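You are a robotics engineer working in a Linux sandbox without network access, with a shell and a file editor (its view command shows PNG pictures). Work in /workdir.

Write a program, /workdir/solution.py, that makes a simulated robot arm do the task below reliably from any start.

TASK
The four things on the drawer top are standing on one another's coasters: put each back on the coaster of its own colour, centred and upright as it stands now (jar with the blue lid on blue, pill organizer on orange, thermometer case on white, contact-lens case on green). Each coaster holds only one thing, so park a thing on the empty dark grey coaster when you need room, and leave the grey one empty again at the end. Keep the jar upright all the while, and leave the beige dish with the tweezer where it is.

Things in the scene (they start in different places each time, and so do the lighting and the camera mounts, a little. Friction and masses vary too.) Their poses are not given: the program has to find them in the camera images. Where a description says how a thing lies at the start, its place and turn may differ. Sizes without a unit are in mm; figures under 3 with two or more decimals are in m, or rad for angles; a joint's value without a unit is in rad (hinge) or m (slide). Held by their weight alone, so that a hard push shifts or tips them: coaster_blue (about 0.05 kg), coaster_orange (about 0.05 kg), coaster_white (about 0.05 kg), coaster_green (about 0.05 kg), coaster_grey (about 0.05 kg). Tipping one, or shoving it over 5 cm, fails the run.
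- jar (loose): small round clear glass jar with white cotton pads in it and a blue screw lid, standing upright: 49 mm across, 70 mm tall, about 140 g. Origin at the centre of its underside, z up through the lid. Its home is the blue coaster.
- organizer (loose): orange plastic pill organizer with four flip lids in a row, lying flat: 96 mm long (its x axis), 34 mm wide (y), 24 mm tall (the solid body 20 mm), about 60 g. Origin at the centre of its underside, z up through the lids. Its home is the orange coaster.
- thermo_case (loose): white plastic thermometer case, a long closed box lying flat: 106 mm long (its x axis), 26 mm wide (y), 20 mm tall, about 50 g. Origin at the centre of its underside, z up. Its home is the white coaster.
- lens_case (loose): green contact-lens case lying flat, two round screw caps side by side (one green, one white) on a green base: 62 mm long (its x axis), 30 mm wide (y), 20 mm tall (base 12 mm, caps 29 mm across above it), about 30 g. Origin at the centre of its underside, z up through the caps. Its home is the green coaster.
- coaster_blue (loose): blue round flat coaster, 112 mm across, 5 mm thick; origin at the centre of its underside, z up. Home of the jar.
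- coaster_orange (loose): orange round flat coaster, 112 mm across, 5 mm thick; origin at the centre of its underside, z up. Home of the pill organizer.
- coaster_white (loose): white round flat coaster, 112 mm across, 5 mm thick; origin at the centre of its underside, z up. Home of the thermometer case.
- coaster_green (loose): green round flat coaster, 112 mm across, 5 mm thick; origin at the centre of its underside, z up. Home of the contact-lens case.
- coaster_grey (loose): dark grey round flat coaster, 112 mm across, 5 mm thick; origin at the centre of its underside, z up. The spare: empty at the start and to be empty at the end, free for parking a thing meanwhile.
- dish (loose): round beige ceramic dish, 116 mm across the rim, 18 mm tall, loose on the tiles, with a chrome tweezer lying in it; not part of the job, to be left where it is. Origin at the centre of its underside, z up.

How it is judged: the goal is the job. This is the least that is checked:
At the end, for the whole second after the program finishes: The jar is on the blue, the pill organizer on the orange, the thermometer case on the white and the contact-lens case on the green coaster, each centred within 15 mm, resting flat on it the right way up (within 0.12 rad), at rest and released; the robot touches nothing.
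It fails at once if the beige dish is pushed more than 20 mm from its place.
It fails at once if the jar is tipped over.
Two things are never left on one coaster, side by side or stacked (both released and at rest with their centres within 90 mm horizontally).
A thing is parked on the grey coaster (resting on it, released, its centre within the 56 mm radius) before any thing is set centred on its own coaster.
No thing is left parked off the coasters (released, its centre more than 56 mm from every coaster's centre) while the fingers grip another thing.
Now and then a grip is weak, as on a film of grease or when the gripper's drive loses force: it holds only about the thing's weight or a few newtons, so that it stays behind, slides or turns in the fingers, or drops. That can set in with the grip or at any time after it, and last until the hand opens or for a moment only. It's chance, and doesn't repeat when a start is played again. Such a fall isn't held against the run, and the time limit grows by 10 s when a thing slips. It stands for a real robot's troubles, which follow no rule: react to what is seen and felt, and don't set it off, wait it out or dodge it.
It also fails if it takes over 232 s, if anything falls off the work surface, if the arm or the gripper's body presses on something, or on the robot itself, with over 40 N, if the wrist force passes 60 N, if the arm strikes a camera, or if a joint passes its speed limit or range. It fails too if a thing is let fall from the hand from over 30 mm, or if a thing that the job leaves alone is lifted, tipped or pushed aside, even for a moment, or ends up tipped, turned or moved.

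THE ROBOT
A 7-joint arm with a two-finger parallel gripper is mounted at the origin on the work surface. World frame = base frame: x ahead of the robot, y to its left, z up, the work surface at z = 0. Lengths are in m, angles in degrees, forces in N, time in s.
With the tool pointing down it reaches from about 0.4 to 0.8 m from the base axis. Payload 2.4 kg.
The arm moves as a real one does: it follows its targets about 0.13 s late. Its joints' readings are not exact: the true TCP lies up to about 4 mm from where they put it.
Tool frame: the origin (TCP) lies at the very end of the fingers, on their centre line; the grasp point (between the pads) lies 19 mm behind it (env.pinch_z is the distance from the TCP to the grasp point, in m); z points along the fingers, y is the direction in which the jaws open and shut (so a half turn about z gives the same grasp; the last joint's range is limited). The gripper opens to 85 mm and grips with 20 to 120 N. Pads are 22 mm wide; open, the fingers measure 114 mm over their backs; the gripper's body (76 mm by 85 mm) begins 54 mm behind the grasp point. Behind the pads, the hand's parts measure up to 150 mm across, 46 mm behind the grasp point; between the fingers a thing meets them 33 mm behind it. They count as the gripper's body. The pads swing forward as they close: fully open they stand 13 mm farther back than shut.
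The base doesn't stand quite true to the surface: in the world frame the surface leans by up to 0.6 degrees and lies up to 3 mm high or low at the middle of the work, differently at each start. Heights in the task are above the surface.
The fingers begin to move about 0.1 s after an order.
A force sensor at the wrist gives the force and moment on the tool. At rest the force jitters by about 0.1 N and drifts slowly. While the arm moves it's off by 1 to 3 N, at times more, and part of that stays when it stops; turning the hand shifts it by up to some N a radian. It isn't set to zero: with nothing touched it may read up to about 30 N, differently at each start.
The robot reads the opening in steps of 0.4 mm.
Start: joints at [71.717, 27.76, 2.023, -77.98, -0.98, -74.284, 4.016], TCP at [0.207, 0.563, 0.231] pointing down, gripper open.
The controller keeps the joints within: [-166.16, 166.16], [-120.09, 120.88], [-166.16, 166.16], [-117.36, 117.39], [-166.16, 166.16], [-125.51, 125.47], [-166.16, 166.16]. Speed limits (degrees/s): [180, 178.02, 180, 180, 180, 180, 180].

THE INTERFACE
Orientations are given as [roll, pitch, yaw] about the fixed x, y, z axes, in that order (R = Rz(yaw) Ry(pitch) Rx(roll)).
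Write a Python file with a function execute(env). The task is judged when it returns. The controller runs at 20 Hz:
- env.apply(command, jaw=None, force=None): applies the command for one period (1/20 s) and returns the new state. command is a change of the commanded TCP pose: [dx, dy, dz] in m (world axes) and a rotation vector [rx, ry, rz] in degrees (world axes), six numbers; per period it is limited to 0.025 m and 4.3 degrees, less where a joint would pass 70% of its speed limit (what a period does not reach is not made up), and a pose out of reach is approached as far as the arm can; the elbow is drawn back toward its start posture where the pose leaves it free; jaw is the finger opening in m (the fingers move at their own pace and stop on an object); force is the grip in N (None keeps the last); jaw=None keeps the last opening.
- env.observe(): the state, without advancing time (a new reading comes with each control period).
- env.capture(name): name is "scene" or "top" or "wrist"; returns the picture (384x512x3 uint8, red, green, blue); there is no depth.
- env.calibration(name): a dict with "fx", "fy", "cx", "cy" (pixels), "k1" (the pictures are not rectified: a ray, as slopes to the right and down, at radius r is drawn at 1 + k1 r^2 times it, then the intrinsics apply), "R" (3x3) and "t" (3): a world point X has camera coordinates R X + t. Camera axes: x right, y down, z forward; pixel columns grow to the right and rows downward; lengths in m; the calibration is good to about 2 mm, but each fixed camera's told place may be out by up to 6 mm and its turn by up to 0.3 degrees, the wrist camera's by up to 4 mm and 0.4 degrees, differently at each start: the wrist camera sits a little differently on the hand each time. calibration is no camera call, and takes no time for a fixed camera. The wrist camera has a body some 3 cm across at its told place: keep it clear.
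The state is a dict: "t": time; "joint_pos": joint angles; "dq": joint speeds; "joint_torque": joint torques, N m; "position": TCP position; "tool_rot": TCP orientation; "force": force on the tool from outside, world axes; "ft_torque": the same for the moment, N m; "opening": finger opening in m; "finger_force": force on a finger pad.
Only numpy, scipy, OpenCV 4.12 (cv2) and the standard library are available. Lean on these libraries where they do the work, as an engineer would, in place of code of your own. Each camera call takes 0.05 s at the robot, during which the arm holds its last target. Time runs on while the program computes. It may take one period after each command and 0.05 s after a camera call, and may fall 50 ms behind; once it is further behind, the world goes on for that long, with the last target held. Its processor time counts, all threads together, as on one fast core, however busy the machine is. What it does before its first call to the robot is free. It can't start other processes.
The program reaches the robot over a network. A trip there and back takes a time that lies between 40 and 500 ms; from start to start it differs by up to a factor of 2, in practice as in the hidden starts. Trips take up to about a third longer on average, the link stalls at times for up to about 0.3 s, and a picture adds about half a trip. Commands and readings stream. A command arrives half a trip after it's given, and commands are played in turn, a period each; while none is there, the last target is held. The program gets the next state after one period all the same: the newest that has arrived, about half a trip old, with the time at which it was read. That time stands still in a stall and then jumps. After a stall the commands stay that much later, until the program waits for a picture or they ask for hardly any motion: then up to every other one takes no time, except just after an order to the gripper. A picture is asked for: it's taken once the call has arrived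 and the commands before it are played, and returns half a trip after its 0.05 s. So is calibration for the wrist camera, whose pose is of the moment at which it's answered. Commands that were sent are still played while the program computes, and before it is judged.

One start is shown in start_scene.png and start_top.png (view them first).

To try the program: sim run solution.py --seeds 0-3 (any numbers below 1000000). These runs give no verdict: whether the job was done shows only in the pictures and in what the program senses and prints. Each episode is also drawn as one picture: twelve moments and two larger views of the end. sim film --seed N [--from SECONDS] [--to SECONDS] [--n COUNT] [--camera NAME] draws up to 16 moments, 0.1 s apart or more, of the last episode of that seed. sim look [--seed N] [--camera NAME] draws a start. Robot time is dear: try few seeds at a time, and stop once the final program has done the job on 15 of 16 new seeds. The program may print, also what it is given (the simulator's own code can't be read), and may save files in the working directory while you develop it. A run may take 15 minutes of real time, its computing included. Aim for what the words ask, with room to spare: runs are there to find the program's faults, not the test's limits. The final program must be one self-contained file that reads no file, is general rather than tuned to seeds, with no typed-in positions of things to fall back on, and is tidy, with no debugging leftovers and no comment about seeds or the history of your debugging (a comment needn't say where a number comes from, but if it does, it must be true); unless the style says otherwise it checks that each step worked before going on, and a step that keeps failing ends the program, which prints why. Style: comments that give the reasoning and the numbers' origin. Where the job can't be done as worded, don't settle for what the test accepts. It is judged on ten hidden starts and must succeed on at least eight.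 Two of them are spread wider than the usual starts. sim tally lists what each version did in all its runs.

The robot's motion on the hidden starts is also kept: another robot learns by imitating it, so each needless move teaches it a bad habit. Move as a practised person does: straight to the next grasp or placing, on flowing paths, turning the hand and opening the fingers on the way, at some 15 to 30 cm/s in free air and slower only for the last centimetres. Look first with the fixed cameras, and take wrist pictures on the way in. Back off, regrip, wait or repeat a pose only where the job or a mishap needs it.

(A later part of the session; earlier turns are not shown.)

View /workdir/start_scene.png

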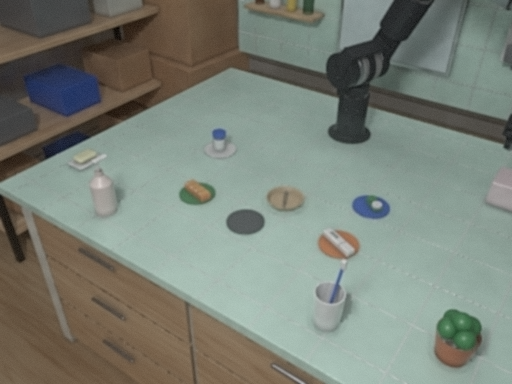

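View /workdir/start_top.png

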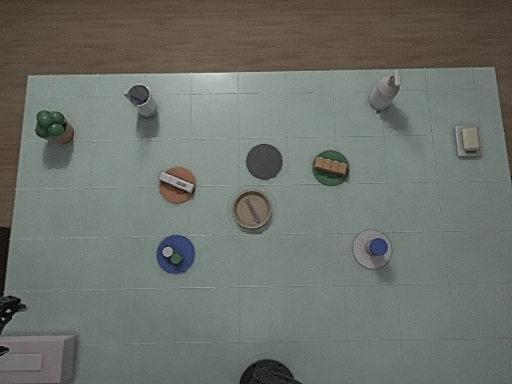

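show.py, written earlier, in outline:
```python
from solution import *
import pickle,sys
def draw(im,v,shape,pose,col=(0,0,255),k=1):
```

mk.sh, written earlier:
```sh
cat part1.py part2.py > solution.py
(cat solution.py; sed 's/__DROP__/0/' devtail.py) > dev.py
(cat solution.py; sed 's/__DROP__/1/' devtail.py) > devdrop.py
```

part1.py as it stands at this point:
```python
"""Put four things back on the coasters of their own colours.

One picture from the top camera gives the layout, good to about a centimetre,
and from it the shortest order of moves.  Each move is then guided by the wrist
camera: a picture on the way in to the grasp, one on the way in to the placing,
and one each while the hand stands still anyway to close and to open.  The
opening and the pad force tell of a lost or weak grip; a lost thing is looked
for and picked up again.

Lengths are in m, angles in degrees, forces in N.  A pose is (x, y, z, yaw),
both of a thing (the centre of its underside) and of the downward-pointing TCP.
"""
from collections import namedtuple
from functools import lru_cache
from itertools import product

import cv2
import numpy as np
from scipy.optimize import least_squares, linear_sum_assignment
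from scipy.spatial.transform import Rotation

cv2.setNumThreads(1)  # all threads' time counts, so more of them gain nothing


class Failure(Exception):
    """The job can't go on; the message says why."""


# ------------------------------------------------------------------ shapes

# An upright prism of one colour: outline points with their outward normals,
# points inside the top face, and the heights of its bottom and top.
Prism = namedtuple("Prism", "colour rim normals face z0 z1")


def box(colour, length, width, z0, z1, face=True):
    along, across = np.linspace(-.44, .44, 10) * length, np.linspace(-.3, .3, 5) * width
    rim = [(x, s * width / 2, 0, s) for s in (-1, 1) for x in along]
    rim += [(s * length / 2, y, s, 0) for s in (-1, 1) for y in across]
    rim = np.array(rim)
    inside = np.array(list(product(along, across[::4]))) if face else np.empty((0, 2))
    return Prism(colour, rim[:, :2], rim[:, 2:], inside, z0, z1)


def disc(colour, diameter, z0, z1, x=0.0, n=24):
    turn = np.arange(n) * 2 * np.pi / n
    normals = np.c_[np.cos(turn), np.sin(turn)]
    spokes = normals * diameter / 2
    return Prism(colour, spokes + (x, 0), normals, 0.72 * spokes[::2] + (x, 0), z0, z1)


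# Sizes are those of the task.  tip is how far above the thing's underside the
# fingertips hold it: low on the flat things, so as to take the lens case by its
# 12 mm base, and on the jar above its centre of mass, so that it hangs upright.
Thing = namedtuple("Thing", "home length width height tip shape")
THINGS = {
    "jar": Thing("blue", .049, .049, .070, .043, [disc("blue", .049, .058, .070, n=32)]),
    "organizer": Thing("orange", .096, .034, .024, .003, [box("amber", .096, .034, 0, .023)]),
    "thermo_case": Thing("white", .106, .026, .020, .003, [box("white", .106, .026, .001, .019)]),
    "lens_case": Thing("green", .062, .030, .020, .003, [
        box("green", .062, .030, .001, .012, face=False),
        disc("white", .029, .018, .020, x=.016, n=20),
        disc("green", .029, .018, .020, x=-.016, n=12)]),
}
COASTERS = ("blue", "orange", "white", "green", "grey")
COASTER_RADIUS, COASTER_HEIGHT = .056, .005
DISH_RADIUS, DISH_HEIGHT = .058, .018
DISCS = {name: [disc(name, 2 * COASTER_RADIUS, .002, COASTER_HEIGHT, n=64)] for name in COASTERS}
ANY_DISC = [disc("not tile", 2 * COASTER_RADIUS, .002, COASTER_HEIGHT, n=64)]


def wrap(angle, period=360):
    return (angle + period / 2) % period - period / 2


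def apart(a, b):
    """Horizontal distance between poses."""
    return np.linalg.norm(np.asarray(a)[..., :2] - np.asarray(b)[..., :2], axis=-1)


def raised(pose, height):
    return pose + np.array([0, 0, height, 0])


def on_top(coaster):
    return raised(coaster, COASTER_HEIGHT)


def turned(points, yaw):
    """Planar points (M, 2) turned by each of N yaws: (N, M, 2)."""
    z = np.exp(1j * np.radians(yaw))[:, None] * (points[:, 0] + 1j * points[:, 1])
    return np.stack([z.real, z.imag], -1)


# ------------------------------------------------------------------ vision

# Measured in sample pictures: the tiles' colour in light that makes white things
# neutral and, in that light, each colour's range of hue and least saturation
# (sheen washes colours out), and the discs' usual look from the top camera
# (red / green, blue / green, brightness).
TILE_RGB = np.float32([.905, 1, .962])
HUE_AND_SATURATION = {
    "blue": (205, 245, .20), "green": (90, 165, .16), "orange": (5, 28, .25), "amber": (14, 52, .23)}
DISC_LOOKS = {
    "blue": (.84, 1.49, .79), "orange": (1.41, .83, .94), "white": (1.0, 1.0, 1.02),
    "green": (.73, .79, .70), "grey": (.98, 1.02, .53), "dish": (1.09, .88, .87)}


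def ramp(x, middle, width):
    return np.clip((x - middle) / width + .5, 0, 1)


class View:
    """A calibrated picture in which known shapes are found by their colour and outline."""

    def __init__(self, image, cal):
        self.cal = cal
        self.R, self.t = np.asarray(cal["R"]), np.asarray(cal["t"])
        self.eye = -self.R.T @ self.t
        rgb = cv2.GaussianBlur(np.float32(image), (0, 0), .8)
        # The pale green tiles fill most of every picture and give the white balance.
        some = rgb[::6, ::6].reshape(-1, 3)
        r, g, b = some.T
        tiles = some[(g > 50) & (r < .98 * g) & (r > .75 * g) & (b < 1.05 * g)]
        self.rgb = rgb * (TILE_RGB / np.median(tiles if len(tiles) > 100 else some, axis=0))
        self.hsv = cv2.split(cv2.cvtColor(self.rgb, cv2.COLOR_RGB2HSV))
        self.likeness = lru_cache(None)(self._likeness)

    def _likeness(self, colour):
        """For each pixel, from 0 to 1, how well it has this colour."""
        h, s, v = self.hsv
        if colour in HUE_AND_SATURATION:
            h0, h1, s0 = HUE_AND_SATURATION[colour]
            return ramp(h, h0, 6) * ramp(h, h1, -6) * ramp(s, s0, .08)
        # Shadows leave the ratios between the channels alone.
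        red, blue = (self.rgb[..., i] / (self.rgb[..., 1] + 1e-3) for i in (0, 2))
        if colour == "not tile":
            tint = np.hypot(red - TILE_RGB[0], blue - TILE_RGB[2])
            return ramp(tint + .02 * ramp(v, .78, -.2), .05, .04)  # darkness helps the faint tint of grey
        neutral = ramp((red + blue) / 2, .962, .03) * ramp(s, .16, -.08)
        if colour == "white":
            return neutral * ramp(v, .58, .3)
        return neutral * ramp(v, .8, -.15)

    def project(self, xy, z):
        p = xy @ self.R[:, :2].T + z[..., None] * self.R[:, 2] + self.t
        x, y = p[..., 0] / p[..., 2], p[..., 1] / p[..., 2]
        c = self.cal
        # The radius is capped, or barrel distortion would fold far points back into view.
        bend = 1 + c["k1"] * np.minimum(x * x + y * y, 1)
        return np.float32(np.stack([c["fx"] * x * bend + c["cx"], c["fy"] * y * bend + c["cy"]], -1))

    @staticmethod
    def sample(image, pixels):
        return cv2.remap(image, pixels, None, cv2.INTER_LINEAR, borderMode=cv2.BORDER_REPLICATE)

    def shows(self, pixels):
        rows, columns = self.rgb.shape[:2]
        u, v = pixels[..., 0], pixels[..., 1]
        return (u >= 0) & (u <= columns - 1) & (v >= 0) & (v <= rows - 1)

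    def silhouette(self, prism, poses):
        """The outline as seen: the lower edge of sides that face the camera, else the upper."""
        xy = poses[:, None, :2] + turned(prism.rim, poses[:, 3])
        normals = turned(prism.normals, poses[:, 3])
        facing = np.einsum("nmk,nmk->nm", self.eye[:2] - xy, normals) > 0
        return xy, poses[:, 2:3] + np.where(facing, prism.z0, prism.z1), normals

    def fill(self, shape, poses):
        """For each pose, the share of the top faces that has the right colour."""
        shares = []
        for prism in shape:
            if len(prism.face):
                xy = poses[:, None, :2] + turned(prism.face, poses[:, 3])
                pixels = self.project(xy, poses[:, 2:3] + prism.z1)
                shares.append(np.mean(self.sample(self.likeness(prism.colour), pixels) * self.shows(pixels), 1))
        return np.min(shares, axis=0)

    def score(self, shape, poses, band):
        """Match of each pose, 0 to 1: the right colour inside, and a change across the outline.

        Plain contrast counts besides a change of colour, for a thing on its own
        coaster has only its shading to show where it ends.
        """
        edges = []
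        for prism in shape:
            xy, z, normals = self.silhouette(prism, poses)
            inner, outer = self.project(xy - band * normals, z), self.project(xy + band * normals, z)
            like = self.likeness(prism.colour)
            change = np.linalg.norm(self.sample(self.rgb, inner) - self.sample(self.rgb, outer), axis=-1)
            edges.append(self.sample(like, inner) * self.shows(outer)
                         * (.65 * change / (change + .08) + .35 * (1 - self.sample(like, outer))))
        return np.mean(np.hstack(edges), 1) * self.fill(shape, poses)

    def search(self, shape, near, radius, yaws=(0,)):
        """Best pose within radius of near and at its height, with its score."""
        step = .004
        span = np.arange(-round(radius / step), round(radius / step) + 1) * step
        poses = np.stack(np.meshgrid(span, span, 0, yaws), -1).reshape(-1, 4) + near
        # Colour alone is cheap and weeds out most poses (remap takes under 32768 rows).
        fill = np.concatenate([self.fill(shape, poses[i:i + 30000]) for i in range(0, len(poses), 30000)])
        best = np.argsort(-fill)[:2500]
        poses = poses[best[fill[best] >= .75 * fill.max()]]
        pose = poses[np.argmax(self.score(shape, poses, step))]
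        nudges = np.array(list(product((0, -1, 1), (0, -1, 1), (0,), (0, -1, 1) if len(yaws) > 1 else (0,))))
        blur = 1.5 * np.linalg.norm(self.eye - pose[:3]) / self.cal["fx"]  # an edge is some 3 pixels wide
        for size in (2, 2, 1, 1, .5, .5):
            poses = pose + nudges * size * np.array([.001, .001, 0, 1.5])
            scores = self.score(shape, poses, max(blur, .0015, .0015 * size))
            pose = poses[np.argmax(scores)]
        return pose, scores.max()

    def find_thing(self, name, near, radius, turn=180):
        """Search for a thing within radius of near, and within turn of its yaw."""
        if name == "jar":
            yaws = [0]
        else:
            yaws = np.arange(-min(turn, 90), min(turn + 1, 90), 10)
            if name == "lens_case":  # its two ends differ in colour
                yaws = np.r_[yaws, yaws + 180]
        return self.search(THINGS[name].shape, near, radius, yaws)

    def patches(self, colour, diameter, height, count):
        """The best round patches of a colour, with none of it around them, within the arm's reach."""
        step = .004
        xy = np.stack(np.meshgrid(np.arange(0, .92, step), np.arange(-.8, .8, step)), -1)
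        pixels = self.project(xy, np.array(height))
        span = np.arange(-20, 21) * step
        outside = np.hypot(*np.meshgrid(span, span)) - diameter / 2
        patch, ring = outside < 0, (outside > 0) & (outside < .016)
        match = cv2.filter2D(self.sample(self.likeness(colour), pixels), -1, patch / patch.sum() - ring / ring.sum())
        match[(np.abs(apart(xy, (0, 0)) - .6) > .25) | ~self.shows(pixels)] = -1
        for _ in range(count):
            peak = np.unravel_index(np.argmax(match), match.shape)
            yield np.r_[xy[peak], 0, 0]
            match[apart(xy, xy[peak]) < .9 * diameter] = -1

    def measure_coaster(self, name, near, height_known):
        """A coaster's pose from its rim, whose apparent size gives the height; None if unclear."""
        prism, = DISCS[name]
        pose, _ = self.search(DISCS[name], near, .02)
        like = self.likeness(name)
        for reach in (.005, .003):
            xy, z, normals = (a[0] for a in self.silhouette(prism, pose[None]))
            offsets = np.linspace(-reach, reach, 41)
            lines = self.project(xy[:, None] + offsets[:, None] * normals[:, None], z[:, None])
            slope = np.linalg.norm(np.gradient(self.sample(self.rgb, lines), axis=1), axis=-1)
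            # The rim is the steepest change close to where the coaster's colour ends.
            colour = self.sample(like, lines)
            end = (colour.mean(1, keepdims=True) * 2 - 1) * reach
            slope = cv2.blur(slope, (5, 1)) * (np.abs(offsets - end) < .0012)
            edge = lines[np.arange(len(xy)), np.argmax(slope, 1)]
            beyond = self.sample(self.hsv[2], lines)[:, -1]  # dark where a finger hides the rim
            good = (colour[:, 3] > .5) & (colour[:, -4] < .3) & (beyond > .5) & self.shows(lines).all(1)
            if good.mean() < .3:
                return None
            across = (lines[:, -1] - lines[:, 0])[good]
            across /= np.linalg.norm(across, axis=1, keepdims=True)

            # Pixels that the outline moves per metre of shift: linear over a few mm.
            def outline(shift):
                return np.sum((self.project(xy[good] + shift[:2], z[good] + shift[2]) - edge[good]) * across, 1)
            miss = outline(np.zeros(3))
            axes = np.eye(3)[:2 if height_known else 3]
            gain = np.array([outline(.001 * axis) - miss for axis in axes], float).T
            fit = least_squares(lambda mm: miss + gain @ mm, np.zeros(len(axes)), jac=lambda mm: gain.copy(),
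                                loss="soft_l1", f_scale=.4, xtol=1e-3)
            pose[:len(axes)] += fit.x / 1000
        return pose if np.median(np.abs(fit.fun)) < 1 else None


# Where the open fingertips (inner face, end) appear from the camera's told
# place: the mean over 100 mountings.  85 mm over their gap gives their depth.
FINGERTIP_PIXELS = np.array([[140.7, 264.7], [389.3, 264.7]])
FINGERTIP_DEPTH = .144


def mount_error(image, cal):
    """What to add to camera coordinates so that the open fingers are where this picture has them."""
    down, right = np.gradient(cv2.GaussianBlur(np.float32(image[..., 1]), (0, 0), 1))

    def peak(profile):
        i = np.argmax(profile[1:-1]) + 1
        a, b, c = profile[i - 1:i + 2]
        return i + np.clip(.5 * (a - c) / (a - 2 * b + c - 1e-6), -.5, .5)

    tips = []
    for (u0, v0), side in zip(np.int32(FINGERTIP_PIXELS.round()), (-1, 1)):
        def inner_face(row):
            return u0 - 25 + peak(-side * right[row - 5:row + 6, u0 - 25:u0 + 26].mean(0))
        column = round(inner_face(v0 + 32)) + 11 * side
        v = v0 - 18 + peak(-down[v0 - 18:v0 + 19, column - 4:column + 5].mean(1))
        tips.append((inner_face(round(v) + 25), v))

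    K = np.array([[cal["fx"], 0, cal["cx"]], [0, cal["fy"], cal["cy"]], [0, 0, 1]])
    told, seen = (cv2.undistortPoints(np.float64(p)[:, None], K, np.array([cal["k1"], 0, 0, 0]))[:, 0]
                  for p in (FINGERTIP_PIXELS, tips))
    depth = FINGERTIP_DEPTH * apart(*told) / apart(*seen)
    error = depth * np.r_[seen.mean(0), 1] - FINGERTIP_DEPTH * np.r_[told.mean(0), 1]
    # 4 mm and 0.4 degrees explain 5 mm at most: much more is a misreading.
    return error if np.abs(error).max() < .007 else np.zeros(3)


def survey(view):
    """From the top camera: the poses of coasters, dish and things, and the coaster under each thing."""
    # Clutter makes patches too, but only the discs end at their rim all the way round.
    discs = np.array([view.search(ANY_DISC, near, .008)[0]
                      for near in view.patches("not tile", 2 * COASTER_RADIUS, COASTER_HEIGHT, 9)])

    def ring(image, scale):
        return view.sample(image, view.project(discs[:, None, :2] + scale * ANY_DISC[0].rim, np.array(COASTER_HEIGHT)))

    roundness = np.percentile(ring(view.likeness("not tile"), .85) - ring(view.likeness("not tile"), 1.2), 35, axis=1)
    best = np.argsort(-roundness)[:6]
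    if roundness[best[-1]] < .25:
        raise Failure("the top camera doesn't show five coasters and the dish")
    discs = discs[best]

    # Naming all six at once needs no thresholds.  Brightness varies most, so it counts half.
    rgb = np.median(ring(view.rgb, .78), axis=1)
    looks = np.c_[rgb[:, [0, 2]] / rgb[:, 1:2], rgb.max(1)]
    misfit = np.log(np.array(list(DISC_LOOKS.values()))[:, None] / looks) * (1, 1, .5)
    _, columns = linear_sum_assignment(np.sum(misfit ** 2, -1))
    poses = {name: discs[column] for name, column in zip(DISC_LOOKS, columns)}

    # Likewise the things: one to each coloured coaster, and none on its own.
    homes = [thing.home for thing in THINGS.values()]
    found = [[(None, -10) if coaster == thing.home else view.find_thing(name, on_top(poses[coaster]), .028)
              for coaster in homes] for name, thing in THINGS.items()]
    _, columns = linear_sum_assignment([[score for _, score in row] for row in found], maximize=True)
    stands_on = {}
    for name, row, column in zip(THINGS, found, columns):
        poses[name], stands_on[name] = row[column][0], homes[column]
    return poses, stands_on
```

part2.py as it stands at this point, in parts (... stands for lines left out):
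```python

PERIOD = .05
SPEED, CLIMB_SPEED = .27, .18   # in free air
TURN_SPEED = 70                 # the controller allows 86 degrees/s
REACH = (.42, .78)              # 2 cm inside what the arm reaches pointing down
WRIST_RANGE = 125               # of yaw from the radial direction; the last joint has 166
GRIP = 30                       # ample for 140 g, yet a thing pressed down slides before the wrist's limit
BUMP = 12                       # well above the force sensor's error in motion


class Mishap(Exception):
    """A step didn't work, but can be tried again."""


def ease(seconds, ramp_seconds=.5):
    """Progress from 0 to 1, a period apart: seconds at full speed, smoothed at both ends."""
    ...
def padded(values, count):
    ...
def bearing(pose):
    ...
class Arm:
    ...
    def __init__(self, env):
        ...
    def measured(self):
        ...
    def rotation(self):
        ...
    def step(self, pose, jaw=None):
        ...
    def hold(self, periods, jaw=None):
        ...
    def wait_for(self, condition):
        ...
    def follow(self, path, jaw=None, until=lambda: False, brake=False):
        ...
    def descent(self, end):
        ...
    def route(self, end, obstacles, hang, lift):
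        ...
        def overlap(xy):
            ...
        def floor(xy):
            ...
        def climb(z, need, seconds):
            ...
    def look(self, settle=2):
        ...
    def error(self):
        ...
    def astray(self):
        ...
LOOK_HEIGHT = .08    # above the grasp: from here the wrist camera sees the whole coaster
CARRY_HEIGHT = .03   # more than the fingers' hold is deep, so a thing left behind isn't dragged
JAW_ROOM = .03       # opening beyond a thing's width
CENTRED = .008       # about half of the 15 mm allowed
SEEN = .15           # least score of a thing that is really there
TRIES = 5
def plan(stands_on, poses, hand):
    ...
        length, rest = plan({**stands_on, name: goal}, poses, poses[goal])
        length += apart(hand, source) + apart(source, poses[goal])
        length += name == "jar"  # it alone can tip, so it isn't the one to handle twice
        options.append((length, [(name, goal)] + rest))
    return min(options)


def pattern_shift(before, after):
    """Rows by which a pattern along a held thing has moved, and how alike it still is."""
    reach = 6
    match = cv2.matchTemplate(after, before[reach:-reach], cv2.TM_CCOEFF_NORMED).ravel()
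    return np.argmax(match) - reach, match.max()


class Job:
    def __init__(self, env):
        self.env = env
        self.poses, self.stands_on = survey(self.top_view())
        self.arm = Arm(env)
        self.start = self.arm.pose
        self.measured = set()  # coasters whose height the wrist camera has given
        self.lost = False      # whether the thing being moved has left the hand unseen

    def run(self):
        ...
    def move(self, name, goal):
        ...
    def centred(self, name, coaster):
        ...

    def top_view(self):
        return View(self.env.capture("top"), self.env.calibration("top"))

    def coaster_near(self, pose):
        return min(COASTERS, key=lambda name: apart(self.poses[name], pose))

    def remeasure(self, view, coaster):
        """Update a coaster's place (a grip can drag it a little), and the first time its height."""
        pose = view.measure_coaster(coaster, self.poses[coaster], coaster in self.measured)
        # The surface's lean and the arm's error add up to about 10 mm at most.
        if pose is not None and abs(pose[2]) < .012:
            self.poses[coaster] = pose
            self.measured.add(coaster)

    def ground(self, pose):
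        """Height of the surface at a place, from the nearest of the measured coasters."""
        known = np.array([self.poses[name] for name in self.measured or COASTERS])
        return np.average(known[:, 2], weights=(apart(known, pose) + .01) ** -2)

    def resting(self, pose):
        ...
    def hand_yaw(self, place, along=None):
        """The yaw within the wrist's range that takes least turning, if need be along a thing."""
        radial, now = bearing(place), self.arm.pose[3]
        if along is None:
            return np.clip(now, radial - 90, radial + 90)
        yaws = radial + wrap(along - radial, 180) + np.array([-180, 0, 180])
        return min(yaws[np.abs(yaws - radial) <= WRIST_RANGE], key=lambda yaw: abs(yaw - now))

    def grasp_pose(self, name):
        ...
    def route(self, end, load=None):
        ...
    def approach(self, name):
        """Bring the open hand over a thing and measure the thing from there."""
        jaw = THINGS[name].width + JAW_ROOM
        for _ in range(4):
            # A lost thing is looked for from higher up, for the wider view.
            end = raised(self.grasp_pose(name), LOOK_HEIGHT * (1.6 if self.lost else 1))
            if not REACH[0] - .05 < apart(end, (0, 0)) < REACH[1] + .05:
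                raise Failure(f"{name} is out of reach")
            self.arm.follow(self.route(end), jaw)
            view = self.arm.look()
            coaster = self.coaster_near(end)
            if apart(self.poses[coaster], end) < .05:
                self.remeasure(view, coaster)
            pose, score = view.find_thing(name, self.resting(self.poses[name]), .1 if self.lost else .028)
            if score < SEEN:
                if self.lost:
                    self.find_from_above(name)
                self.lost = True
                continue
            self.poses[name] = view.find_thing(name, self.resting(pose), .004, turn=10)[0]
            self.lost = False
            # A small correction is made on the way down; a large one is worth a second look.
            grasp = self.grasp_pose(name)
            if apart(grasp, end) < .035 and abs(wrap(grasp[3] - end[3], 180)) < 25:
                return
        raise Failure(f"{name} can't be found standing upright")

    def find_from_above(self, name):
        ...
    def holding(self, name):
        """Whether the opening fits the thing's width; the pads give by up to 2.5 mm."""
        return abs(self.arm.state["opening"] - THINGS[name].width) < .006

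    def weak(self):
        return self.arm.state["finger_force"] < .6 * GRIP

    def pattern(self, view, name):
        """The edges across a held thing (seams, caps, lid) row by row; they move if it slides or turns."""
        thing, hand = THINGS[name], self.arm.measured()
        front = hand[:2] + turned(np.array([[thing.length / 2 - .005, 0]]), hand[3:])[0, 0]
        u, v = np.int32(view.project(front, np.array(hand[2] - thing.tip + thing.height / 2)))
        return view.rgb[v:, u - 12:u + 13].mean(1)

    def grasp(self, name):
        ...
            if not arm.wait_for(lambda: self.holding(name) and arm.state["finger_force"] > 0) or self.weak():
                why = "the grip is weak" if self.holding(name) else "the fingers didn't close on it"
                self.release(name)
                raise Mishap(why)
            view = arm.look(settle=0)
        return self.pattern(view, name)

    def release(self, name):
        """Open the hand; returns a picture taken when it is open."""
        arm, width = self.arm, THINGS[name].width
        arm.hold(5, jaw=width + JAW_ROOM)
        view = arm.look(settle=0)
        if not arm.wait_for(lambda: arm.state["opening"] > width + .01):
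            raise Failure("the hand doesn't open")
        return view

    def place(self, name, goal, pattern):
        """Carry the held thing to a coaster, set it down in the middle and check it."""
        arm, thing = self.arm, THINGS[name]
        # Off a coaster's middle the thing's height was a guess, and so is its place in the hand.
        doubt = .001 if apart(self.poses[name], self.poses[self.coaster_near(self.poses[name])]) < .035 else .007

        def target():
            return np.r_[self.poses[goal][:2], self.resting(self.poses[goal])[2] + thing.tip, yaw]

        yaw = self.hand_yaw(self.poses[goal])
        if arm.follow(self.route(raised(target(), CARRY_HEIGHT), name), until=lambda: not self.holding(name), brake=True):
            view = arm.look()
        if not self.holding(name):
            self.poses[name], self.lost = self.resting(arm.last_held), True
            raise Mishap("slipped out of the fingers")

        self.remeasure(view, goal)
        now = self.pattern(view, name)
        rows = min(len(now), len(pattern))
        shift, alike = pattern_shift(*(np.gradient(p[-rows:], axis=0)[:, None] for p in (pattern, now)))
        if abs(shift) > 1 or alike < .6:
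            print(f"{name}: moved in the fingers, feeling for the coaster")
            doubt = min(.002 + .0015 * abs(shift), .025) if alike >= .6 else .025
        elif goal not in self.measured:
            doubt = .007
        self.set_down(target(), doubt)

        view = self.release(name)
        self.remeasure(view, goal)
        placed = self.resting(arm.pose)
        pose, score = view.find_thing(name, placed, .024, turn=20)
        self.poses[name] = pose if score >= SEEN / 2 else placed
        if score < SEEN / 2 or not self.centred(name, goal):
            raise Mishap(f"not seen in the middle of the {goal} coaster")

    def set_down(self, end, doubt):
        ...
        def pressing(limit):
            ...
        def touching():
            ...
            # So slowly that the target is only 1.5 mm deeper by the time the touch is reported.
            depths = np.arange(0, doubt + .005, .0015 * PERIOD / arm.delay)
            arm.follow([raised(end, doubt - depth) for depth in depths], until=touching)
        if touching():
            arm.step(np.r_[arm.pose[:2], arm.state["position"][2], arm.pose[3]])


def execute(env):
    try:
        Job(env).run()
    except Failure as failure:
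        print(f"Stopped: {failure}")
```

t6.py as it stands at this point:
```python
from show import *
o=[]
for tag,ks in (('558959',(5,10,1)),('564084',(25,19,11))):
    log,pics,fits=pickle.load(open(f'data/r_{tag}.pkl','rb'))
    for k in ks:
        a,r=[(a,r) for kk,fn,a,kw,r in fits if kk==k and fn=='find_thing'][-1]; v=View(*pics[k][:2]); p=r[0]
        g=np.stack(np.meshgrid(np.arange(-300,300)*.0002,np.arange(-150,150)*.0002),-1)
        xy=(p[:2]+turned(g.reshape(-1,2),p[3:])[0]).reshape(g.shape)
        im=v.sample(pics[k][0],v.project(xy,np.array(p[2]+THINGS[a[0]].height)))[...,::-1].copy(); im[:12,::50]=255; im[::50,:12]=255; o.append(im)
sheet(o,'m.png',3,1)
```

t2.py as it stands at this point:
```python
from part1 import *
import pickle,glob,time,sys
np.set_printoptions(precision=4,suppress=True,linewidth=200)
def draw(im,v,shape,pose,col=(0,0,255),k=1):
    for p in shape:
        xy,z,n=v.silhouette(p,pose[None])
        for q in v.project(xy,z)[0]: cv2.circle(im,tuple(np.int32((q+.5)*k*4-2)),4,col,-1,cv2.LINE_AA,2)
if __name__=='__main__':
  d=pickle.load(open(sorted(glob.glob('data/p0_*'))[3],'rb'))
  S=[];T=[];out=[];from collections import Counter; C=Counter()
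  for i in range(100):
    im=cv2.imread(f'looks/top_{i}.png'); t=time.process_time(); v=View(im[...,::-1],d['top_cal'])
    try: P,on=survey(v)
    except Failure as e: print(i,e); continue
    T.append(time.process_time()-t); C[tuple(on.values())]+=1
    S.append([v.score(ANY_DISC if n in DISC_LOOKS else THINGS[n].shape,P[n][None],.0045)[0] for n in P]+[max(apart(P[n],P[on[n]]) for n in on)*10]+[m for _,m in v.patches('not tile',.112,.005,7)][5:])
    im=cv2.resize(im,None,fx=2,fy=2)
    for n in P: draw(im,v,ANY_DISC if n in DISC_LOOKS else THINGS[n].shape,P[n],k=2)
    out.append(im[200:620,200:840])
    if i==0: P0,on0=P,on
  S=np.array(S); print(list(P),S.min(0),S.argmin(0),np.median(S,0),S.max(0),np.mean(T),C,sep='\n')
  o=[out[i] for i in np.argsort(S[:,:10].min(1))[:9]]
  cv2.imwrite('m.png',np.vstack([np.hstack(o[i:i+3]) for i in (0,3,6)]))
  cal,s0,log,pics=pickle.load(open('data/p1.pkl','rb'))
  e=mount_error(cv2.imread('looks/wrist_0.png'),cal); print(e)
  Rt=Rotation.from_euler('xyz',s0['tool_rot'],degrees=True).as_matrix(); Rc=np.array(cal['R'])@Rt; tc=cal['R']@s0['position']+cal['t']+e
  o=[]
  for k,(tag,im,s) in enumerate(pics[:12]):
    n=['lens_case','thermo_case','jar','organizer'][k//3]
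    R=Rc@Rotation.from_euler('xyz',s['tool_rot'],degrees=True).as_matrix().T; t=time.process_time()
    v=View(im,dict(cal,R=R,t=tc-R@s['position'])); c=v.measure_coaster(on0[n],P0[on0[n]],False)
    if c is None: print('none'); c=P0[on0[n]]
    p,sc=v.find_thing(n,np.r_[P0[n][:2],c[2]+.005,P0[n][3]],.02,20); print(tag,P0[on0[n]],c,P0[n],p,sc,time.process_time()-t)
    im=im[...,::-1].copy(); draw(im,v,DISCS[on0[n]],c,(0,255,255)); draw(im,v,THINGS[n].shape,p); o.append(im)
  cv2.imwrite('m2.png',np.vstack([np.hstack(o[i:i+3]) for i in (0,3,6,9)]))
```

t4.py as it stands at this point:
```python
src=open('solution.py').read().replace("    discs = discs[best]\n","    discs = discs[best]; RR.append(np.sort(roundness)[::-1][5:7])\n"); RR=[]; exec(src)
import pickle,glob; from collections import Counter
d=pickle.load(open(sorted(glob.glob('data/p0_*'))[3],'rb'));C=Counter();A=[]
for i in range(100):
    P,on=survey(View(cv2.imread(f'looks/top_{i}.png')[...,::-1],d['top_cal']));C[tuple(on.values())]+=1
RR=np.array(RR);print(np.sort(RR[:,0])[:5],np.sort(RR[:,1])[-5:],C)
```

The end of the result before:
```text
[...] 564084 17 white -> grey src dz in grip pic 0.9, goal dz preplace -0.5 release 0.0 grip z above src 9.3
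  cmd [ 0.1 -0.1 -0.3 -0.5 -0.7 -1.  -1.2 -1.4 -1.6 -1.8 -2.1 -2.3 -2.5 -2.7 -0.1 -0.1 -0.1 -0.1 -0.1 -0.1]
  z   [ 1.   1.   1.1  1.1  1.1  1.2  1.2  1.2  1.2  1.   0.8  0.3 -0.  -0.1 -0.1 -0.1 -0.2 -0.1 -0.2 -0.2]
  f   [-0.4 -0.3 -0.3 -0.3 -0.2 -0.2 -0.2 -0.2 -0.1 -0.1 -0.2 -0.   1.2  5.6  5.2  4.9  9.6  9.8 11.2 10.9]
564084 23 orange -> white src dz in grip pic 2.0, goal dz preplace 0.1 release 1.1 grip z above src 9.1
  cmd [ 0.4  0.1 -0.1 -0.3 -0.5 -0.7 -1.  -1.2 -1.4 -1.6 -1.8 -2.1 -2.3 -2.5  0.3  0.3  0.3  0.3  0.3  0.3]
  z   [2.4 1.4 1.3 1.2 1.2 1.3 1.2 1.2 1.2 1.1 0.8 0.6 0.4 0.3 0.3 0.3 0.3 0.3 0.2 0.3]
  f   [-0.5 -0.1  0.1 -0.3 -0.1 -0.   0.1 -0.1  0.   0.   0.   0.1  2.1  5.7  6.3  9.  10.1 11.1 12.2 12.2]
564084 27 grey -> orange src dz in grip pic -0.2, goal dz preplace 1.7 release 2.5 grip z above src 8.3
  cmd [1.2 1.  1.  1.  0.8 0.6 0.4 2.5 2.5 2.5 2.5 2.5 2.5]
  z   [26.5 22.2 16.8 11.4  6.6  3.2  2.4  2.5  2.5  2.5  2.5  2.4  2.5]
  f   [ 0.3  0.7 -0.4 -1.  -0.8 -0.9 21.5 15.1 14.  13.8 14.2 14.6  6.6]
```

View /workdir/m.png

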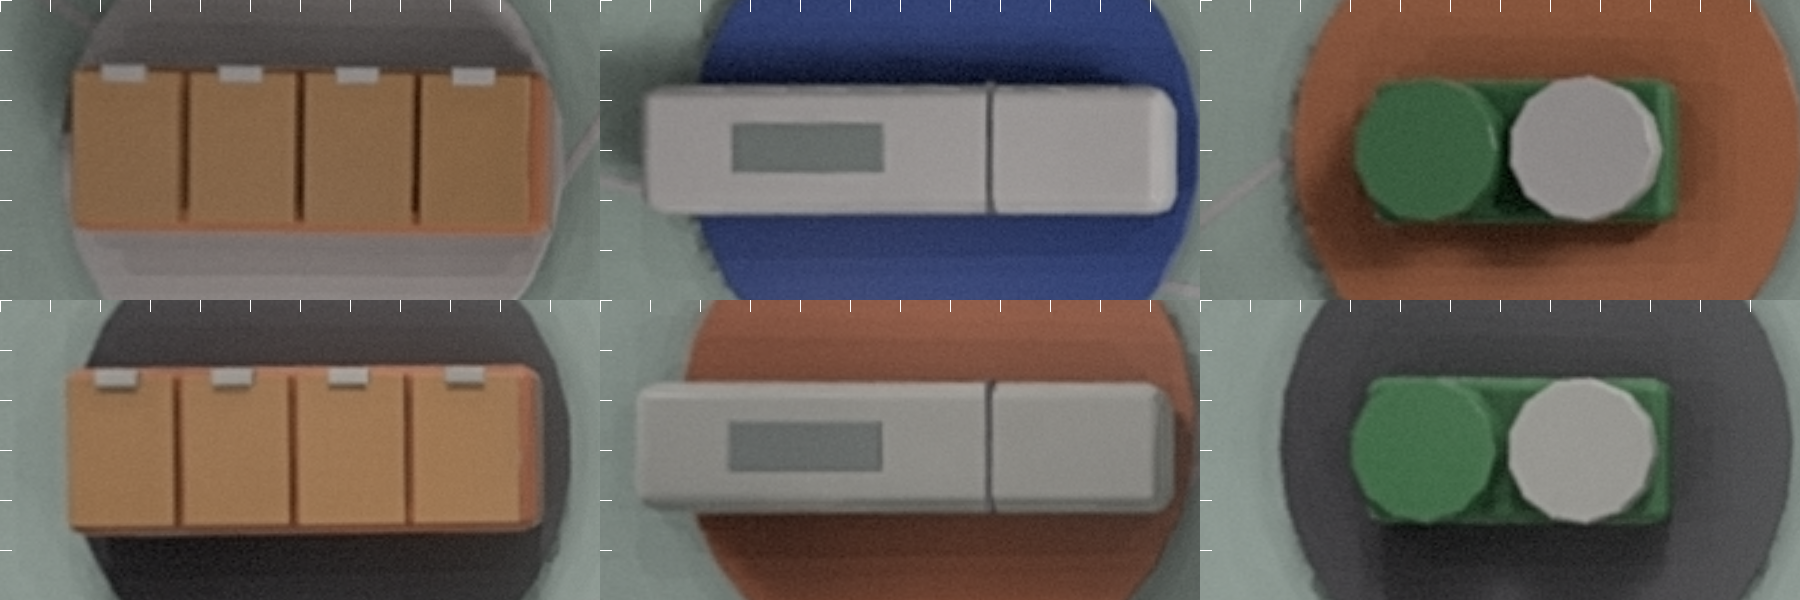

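```bash
cd /workdir; cat > ed.py <<'E'
def edit(f,*pairs):
    s=open(f).read()
    for p in pairs:
        if len(p)==2:
            assert s.count(p[0])==1,(s.count(p[0]),p[0]); s=s.replace(*p)
        else:
            a=s.index(p[0]); b=s.index(p[1],a); s=s[:a]+p[2]+s[b:]
    open(f,'w').write(s)
E
python3 - <<'E'
from ed import edit
edit('part1.py',
('''so that it hangs upright.
''','''so that it hangs upright.
# The shapes rest on what still shows on a coaster of the same colour: the
# organizer's yellower lids and the thermometer case's dark window, both
# measured in wrist pictures.
'''),
('[box("amber", .096, .034, 0, .023)]','[box("amber", .092, .031, .022, .024)]'),
('[box("white", .106, .026, .001, .019)]),','''[
        box("white", .106, .026, .001, .019),
        box("dark", .030, .010, .020, .020, x=-.0185, face=False)]),'''),
('z0, z1, face=True):','z0, z1, x=0.0, face=True):'),
('rim = [(x, s * width / 2, 0, s) for s in (-1, 1) for x in along]','rim = [(a, s * width / 2, 0, s) for s in (-1, 1) for a in along]'),
('rim += [(s * length / 2, y, s, 0) for s in (-1, 1) for y in across]','rim += [(s * length / 2, a, s, 0) for s in (-1, 1) for a in across]'),
('rim[:, :2], rim[:, 2:], inside,','rim[:, :2] + (x, 0), rim[:, 2:], inside + (x, 0),'),
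('"amber": (14, 52, .23)','"amber": (26, 56, .22)'),
('ramp(v, .58, .3)','ramp(v, .5, .3)'),
('''        edges = []
''','''        edges, marked = [], 1
'''),
('''            like = self.likeness(prism.colour)
            change''','''            if prism.colour == "dark":
                shade = self.sample(self.hsv[2], inner) / (self.sample(self.hsv[2], outer) + 1e-3)
                marked = .2 + .8 * np.mean(np.where(self.shows(outer), ramp(shade, .9, -.15), .5), 1)
                continue
            like = self.likeness(prism.colour)
            change'''),
('* self.fill(shape, poses)\n','* self.fill(shape, poses) * marked\n'),
('if name == "lens_case":  # its two ends differ in colour','if name != "organizer":  # the others\' two ends differ'),
('self.search(DISCS[name], near, .02)','self.search(DISCS[name], near, .032)'),
('name, near, height_known):','name, near):'),
('''            axes = np.eye(3)[:2 if height_known else 3]
''',''),
('for axis in axes]','for axis in np.eye(3)]'),('np.zeros(len(axes))','np.zeros(3)'),('pose[:len(axes)]','pose[:3]'),
('best = np.argsort(-fill)[:2500]','best = np.argsort(-fill)[:4000]'),
)
edit('part2.py',
('    def remeasure','    def ground','''    def remeasure(self, view, place):
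        """Update the coaster at a place, if there is one: a grip can drag it a little."""
        coaster = self.coaster_near(place)
        old = self.poses[coaster]
        pose = view.measure_coaster(coaster, old) if apart(old, place) < COASTER_RADIUS else None
        # The surface's lean and height and the arm's error add up to some 12 mm at most.
        if pose is None or abs(pose[2]) > .015:
            return
        if coaster not in self.measured:
            # The top camera's error is much the same for all that only it has seen.
            for name in self.poses.keys() - self.measured:
                self.poses[name] = self.poses[name] + (pose - old)
            self.measured.add(coaster)
        elif abs(pose[2] - old[2]) < .005:
            self.poses[coaster] = raised(pose, .4 * (old[2] - pose[2]))  # heights are good to 1 mm: average them

'''),
('[self.poses[name] for name in self.measured or COASTERS]','[self.poses[name] for name in self.measured.intersection(COASTERS) or COASTERS]'),
('# coasters whose height the wrist camera has given','# coasters and things that the wrist camera has seen'),
('radial - 90, radial + 90','radial - WRIST_RANGE, radial + WRIST_RANGE'),
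('        for _ in range(4):\n            # A lost','            # A small corr','''        misses = 0
        for _ in range(TRIES):
            # What isn't seen is looked for from higher up, and then with the top camera.
            end = raised(self.grasp_pose(name), LOOK_HEIGHT * (2 if misses == 1 else 1))
            if not REACH[0] - .05 < apart(end, (0, 0)) < REACH[1] + .05:
                raise Failure(f"{name} is out of reach")
            self.arm.follow(self.route(end), jaw)
            view = self.arm.look()
            self.remeasure(view, end)
            pose, score = view.find_thing(name, self.resting(self.poses[name]), .028)
            if self.lost or score < SEEN:
                pose, score = view.find_thing(name, self.resting(self.poses[name]), .12)
            if score < SEEN:
                misses += 1
                if misses == 2:
                    self.find_from_above(name)
                continue
            self.poses[name] = view.find_thing(name, self.resting(pose), .004, turn=10)[0]
            self.measured.add(name)
            self.lost = False
'''),
('''        front = hand[:2]''','    def release','''        ends = hand[:2] + turned(np.array([[1, 0], [-1, 0]]) * (thing.length / 2 - .005), hand[3:])[0]
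        (u, first), (_, last) = np.int32(view.project(ends, hand[2] - thing.tip + thing.height * np.array([.2, .8])))
        return view.rgb[first:last, u - 12:u + 13].mean(1)

    def grasp(self, name):
        """Go down on a thing and grip it."""
        arm, thing = self.arm, THINGS[name]
        end = self.grasp_pose(name)
        end[3] = arm.pose[3] + wrap(end[3] - arm.pose[3], 180)
        free = arm.state["force"][2]
        if not arm.follow(arm.descent(end), until=lambda: arm.state["force"][2] - free > BUMP):
            raise Mishap("the fingers met something on the way down")
        for _ in range(2):
            arm.hold(8, jaw=0)  # 0.1 s to start and 0.2 s to close, with a margin
            view = arm.look(settle=0)
            if not self.holding(name) or self.weak():
                if not arm.wait_for(lambda: self.holding(name) and arm.state["finger_force"] > 1):
                    self.release(name)
                    raise Mishap("the fingers didn't close on it")
                view = arm.look(settle=0)
            if not self.weak():
                break
            print(f"{name}: the grip is weak, taking hold again")
            arm.hold(6, jaw=thing.width + JAW_ROOM)
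        else:
            raise Mishap("the grip stays weak")
        self.remeasure(view, end)
        # Away from a coaster's middle the thing's height is a guess, and so is its place in the hand.
        level = apart(end, self.poses[self.coaster_near(end)]) < .035
        return Hold(arm.state["position"][2] - self.resting(end)[2], 0 if level else .005, self.pattern(view, name))

'''),
('''def plan(''','''# How a thing sits in the hand: how far its underside is below the TCP, by how
# much that may be out, and the pattern that it shows to the wrist camera.
Hold = namedtuple("Hold", "hang doubt pattern")


def plan('''),
('TRIES = 5\n\n\n','TRIES = 5\n\n'),
('    def place(','def execute','''    def place(self, name, goal, hold):
        """Carry the held thing to a coaster, set it down in the middle and check it."""
        arm = self.arm
        yaw = self.hand_yaw(self.poses[goal])

        def target():
            return np.r_[raised(on_top(self.poses[goal]), hold.hang)[:3], yaw]

        def check_hold():
            if not self.holding(name):
                self.poses[name], self.lost = self.resting(arm.last_held), True
                raise Mishap("slipped out of the fingers")

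        arm.follow(self.route(raised(target(), CARRY_HEIGHT), name), until=lambda: not self.holding(name), brake=True)
        check_hold()
        view = arm.look()
        check_hold()

        self.remeasure(view, arm.pose)
        # Touch-down comes within 1.5 mm of where it is expected; the heavy jar's up to 3 mm early.
        doubt = hold.doubt + (.004 if name == "jar" else .002) + (0 if goal in self.measured else .005)
        shift = pattern_shift(hold.pattern, self.pattern(view, name))
        if shift > 1:
            print(f"{name}: moved in the fingers, feeling for the coaster")
            doubt += .002 * shift  # a row is 1 mm of sliding, or a turn that lowers an end by 2 mm
        self.set_down(target(), min(doubt, CARRY_HEIGHT - .005))

        view = self.release(name)
        self.remeasure(view, arm.pose)
        self.poses[name] = self.resting(arm.pose)
        pose, score = view.find_thing(name, self.poses[name], .024, turn=20)
        if score < SEEN or apart(pose, self.poses[goal]) > CENTRED:
            raise Mishap(f"not seen in the middle of the {goal} coaster")
        self.poses[name] = pose

    def set_down(self, end, doubt):
        """Lower the load, slowing to a creep at doubt above end, until the coaster is felt."""
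        arm = self.arm
        free = arm.state["force"][2]

        def touching():
            creeping = arm.state["position"][2] < end[2] + doubt + .003
            return arm.state["force"][2] - free > (TOUCH if creeping else BUMP)

        # The arm gives about 5 N a mm, so the target may sink 2 mm before the touch is reported.
        creep = .002 / arm.delay
        heights = [arm.pose[2] - end[2]]
        while heights[-1] > -.007:
            speed = min(.03 * len(heights), creep + 7 * max(heights[-1] - doubt, 0))
            heights.append(heights[-1] - speed * PERIOD)
        path = arm.pose + np.outer(padded(ease(apart(end, arm.pose) / CLIMB_SPEED, .3), len(heights) - 1), end - arm.pose)
        path[:, 2] = end[2] + heights[1:]
        if not arm.follow(path, until=touching):
            arm.step(np.r_[arm.pose[:2], arm.state["position"][2] + .0005, arm.pose[3]])


'''),
('''well above the force sensor's error in motion
''','''well above the force sensor's error in motion
TOUCH = 2.5                     # above its error while creeping
'''),
('def pattern_shift','class Job','''def pattern_shift(before, after):
    """Rows by which the edges in a pattern have moved; infinite if it no longer looks the same."""
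    reach = 6
    before, after = (np.gradient(p, axis=0)[:, None] for p in (before, after))
    match = cv2.matchTemplate(after, before[reach:-reach], cv2.TM_CCOEFF_NORMED).ravel()
    shift = abs(np.argmax(match) - reach)
    return shift if shift < reach and match.max() > .5 else np.inf


'''),
('''    def pattern(self, view, name):
        """The edges across a held thing (seams, caps, lid) row by row; they move if it slides or turns."""''','''    def strip(self, view, name):
        """The pixels along a held thing's middle.  The seams, caps or lid in them move if it slides or turns."""'''),
('return view.rgb[first:last, u - 12:u + 13].mean(1)','return np.s_[first:last, u - 12:u + 13]'),
('''        return Hold(arm.state["position"][2] - self.resting(end)[2], 0 if level else .005, self.pattern(view, name))''','''        strip = self.strip(view, name)
        return Hold(arm.state["position"][2] - self.resting(end)[2], 0 if level else .005, strip, view.rgb[strip].mean(1))'''),
('self.pattern(view, name))','view.rgb[hold.strip].mean(1))'),
('"hang doubt pattern"','"hang doubt strip pattern"'),
('and the pattern that it shows to the wrist camera','and the pattern that it shows in a strip of the wrist picture'),
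)
E
sh mk.sh; cat > t7.py <<'E'
# re-run thing searches on stored wrist pictures: true score and drift, and the best score of things that are absent
from show import *
import time
np.set_printoptions(precision=2)
for tag in sys.argv[1:]:
    log,pics,fits=pickle.load(open(f'data/r_{tag}.pkl','rb'))
    for k,fn,a,kw,r in fits:
        if k==0 or fn!='find_thing' or a[2]<.005: continue
        v=View(*pics[k][:2]); p,sc=v.find_thing(*a,**kw); t=time.process_time(); q,s2=v.find_thing(a[0],a[1]+[.021,.013,0,33],.12); t=time.process_time()-t
        print(tag,k,a[0],'rel' if kw else 'hov',(p-(a[1] if kw else r[0]))*[1e3,1e3,0,1],'%.2f'%sc,'wide',(q-p)*[1e3,1e3,0,1],'%.2f t%.2f'%(s2,t),'' if kw else {n[:3]:round(float(v.find_thing(n,a[1],.12)[1]),2) for n in THINGS if n!=a[0]})
E
OMP_NUM_THREADS=1 python3 t7.py 558959 564084; cat >> t4.py <<'E'
S=[]
for i in range(100):
    v=View(cv2.imread(f'looks/top_{i}.png')[...,::-1],d['top_cal']);P,on=survey(v)
    S.append([[v.find_thing(n,P[n],.004)[1], max(v.find_thing(n,on_top(P[c]),.028)[1] for c in COASTERS[:4] if c not in(on[n],THINGS[n].home))] for n in THINGS])
S=np.array(S);print(S[...,0].min(0),S[...,1].max(0))
for f in sorted(glob.glob('data/p0_*')):
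    d=pickle.load(open(f,'rb'));P,on=survey(View(d['top'],d['top_cal']))
    try: Q,o2=survey(View(d['scene'],d['scene_cal'])); print(on==o2,[round(1e3*apart(P[n],Q[n])) for n in P])
    except Failure as e: print(e)
E
python3 t4.py
```

```text
558959 1 lens_case hov [0. 0. 0. 0.] 0.72 wide [0. 0. 0. 0.] 0.72 t0.14 {'jar': 0.0, 'org': 0.04, 'the': 0.02}
558959 4 lens_case rel [-0.5  0.   0.   0. ] 0.76 wide [0.  0.  0.  0.5] 0.76 t0.13 
558959 5 organizer hov [-1.5   0.5   0.    0.75] 0.56 wide [0. 0. 0. 0.] 0.56 t0.07 {'jar': 0.0, 'the': 0.08, 'len': 0.02}
558959 8 organizer rel [ 3. -1.  0.  0.] 0.39 wide [-4.    2.5   0.    0.75] 0.40 t0.07 
558959 9 organizer hov [-4.5 -1.   0.   0.5] 0.55 wide [ 0. -0.  0.  0.] 0.55 t0.07 {'jar': 0.0, 'the': 0.01, 'len': 0.02}
558959 10 thermo_case hov [ 0.    0.    0.   -0.75] 0.93 wide [0. 0. 0. 0.] 0.93 t0.14 {'jar': 0.23, 'org': 0.0, 'len': 0.04}
558959 13 thermo_case rel [-2.  2.  0.  0.] 0.37 wide [ 0.  0.  0. -0.] 0.37 t0.15 
558959 14 jar hov [0. 0. 0. 0.] 0.88 wide [ 0.  0.  0. 33.] 0.89 t0.00 {'org': 0.0, 'the': 0.03, 'len': 0.11}
558959 17 jar rel [-0.5  1.   0.   0. ] 0.80 wide [ 0.  0.  0. 33.] 0.80 t0.00 
558959 18 lens_case hov [0. 0. 0. 0.] 0.75 wide [0. 0. 0. 0.] 0.75 t0.11 {'jar': 0.0, 'org': 0.0, 'the': 0.06}
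558959 21 lens_case hov [0. 0. 0. 0.] 0.75 wide [ 0.    0.    0.   -0.25] 0.75 t0.11 {'jar': 0.0, 'org': 0.0, 'the': 0.06}
558959 24 lens_case rel [2.   1.5  0.   0.75] 0.57 wide [0.   0.   0.   0.75] 0.57 t0.11 
564084 1 lens_case hov [0. 0. 0. 0.] 0.59 wide [ 0. -0.  0.  0.] 0.59 t0.10 {'jar': 0.28, 'org': 0.0, 'the': 0.02}
564084 3 lens_case hov [0. 0. 0. 0.] 0.58 wide [0. 0. 0. 0.] 0.58 t0.10 {'jar': 0.3, 'org': 0.0, 'the': 0.01}
564084 6 lens_case rel [-0.5  0.5  0.   0. ] 0.58 wide [ 0. -0.  0.  0.] 0.58 t0.11 
564084 7 jar hov [0. 0. 0. 0.] 0.84 wide [ 0.  0.  0. 33.] 0.84 t0.00 {'org': 0.0, 'the': 0.01, 'len': 0.03}
564084 10 jar rel [-1.  -0.5  0.   0. ] 0.84 wide [ 0.  0.  0. 33.] 0.85 t0.01 
564084 11 lens_case hov [0. 0. 0. 0.] 0.57 wide [0. 0. 0. 0.] 0.57 t0.11 {'jar': 0.0, 'org': 0.0, 'the': 0.05}
564084 14 lens_case rel [0.5  0.5  0.   0.25] 0.41 wide [ 20.   -15.5    0.   105.75] 0.39 t0.11 
564084 15 organizer hov [-2.5 -0.5  0.   0. ] 0.61 wide [0. 0. 0. 0.] 0.61 t0.07 {'jar': 0.0, 'the': 0.07, 'len': 0.01}
564084 18 organizer rel [0.5 0.5 0.  0. ] 0.50 wide [0. 0. 0. 0.] 0.50 t0.07 
564084 19 thermo_case hov [-0.5  0.   0.   0. ] 0.86 wide [0. 0. 0. 0.] 0.86 t0.14 {'jar': 0.0, 'org': 0.03, 'len': 0.03}
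564084 21 thermo_case hov [0. 0. 0. 0.] 0.85 wide [0. 0. 0. 0.] 0.85 t0.14 {'jar': 0.0, 'org': 0.07, 'len': 0.03}
564084 24 thermo_case rel [ 0.5  -0.5   0.   -0.75] 0.24 wide [0. 0. 0. 0.] 0.24 t0.15 
564084 25 organizer hov [-1.   -0.5   0.   -0.75] 0.58 wide [ 0. -0.  0.  0.] 0.58 t0.08 {'jar': 0.0, 'the': 0.02, 'len': 0.01}
564084 28 organizer rel [0. 1. 0. 0.] 0.42 wide [-2.5  0.   0.   0. ] 0.50 t0.08 
[0.4935158 0.5177521 0.5297649 0.568174  0.5683802] [0.         0.         0.         0.         0.00125677] Counter({('white', 'green', 'orange', 'blue'): 28, ('green', 'white', 'orange', 'blue'): 27, ('green', 'white', 'blue', 'orange'): 24, ('white', 'green', 'blue', 'orange'): 21})
Traceback (most recent call last):
  File "/workdir/t4.py", line 9, in <module>
    v=View(cv2.imread(f'looks/top_{i}.png')[...,::-1],d['top_cal']);P,on=survey(v)
                                                                         ~~~~~~^^^
  File "<string>", line 325, in survey
AttributeError: 'numpy.ndarray' object has no attribute 'append'
```

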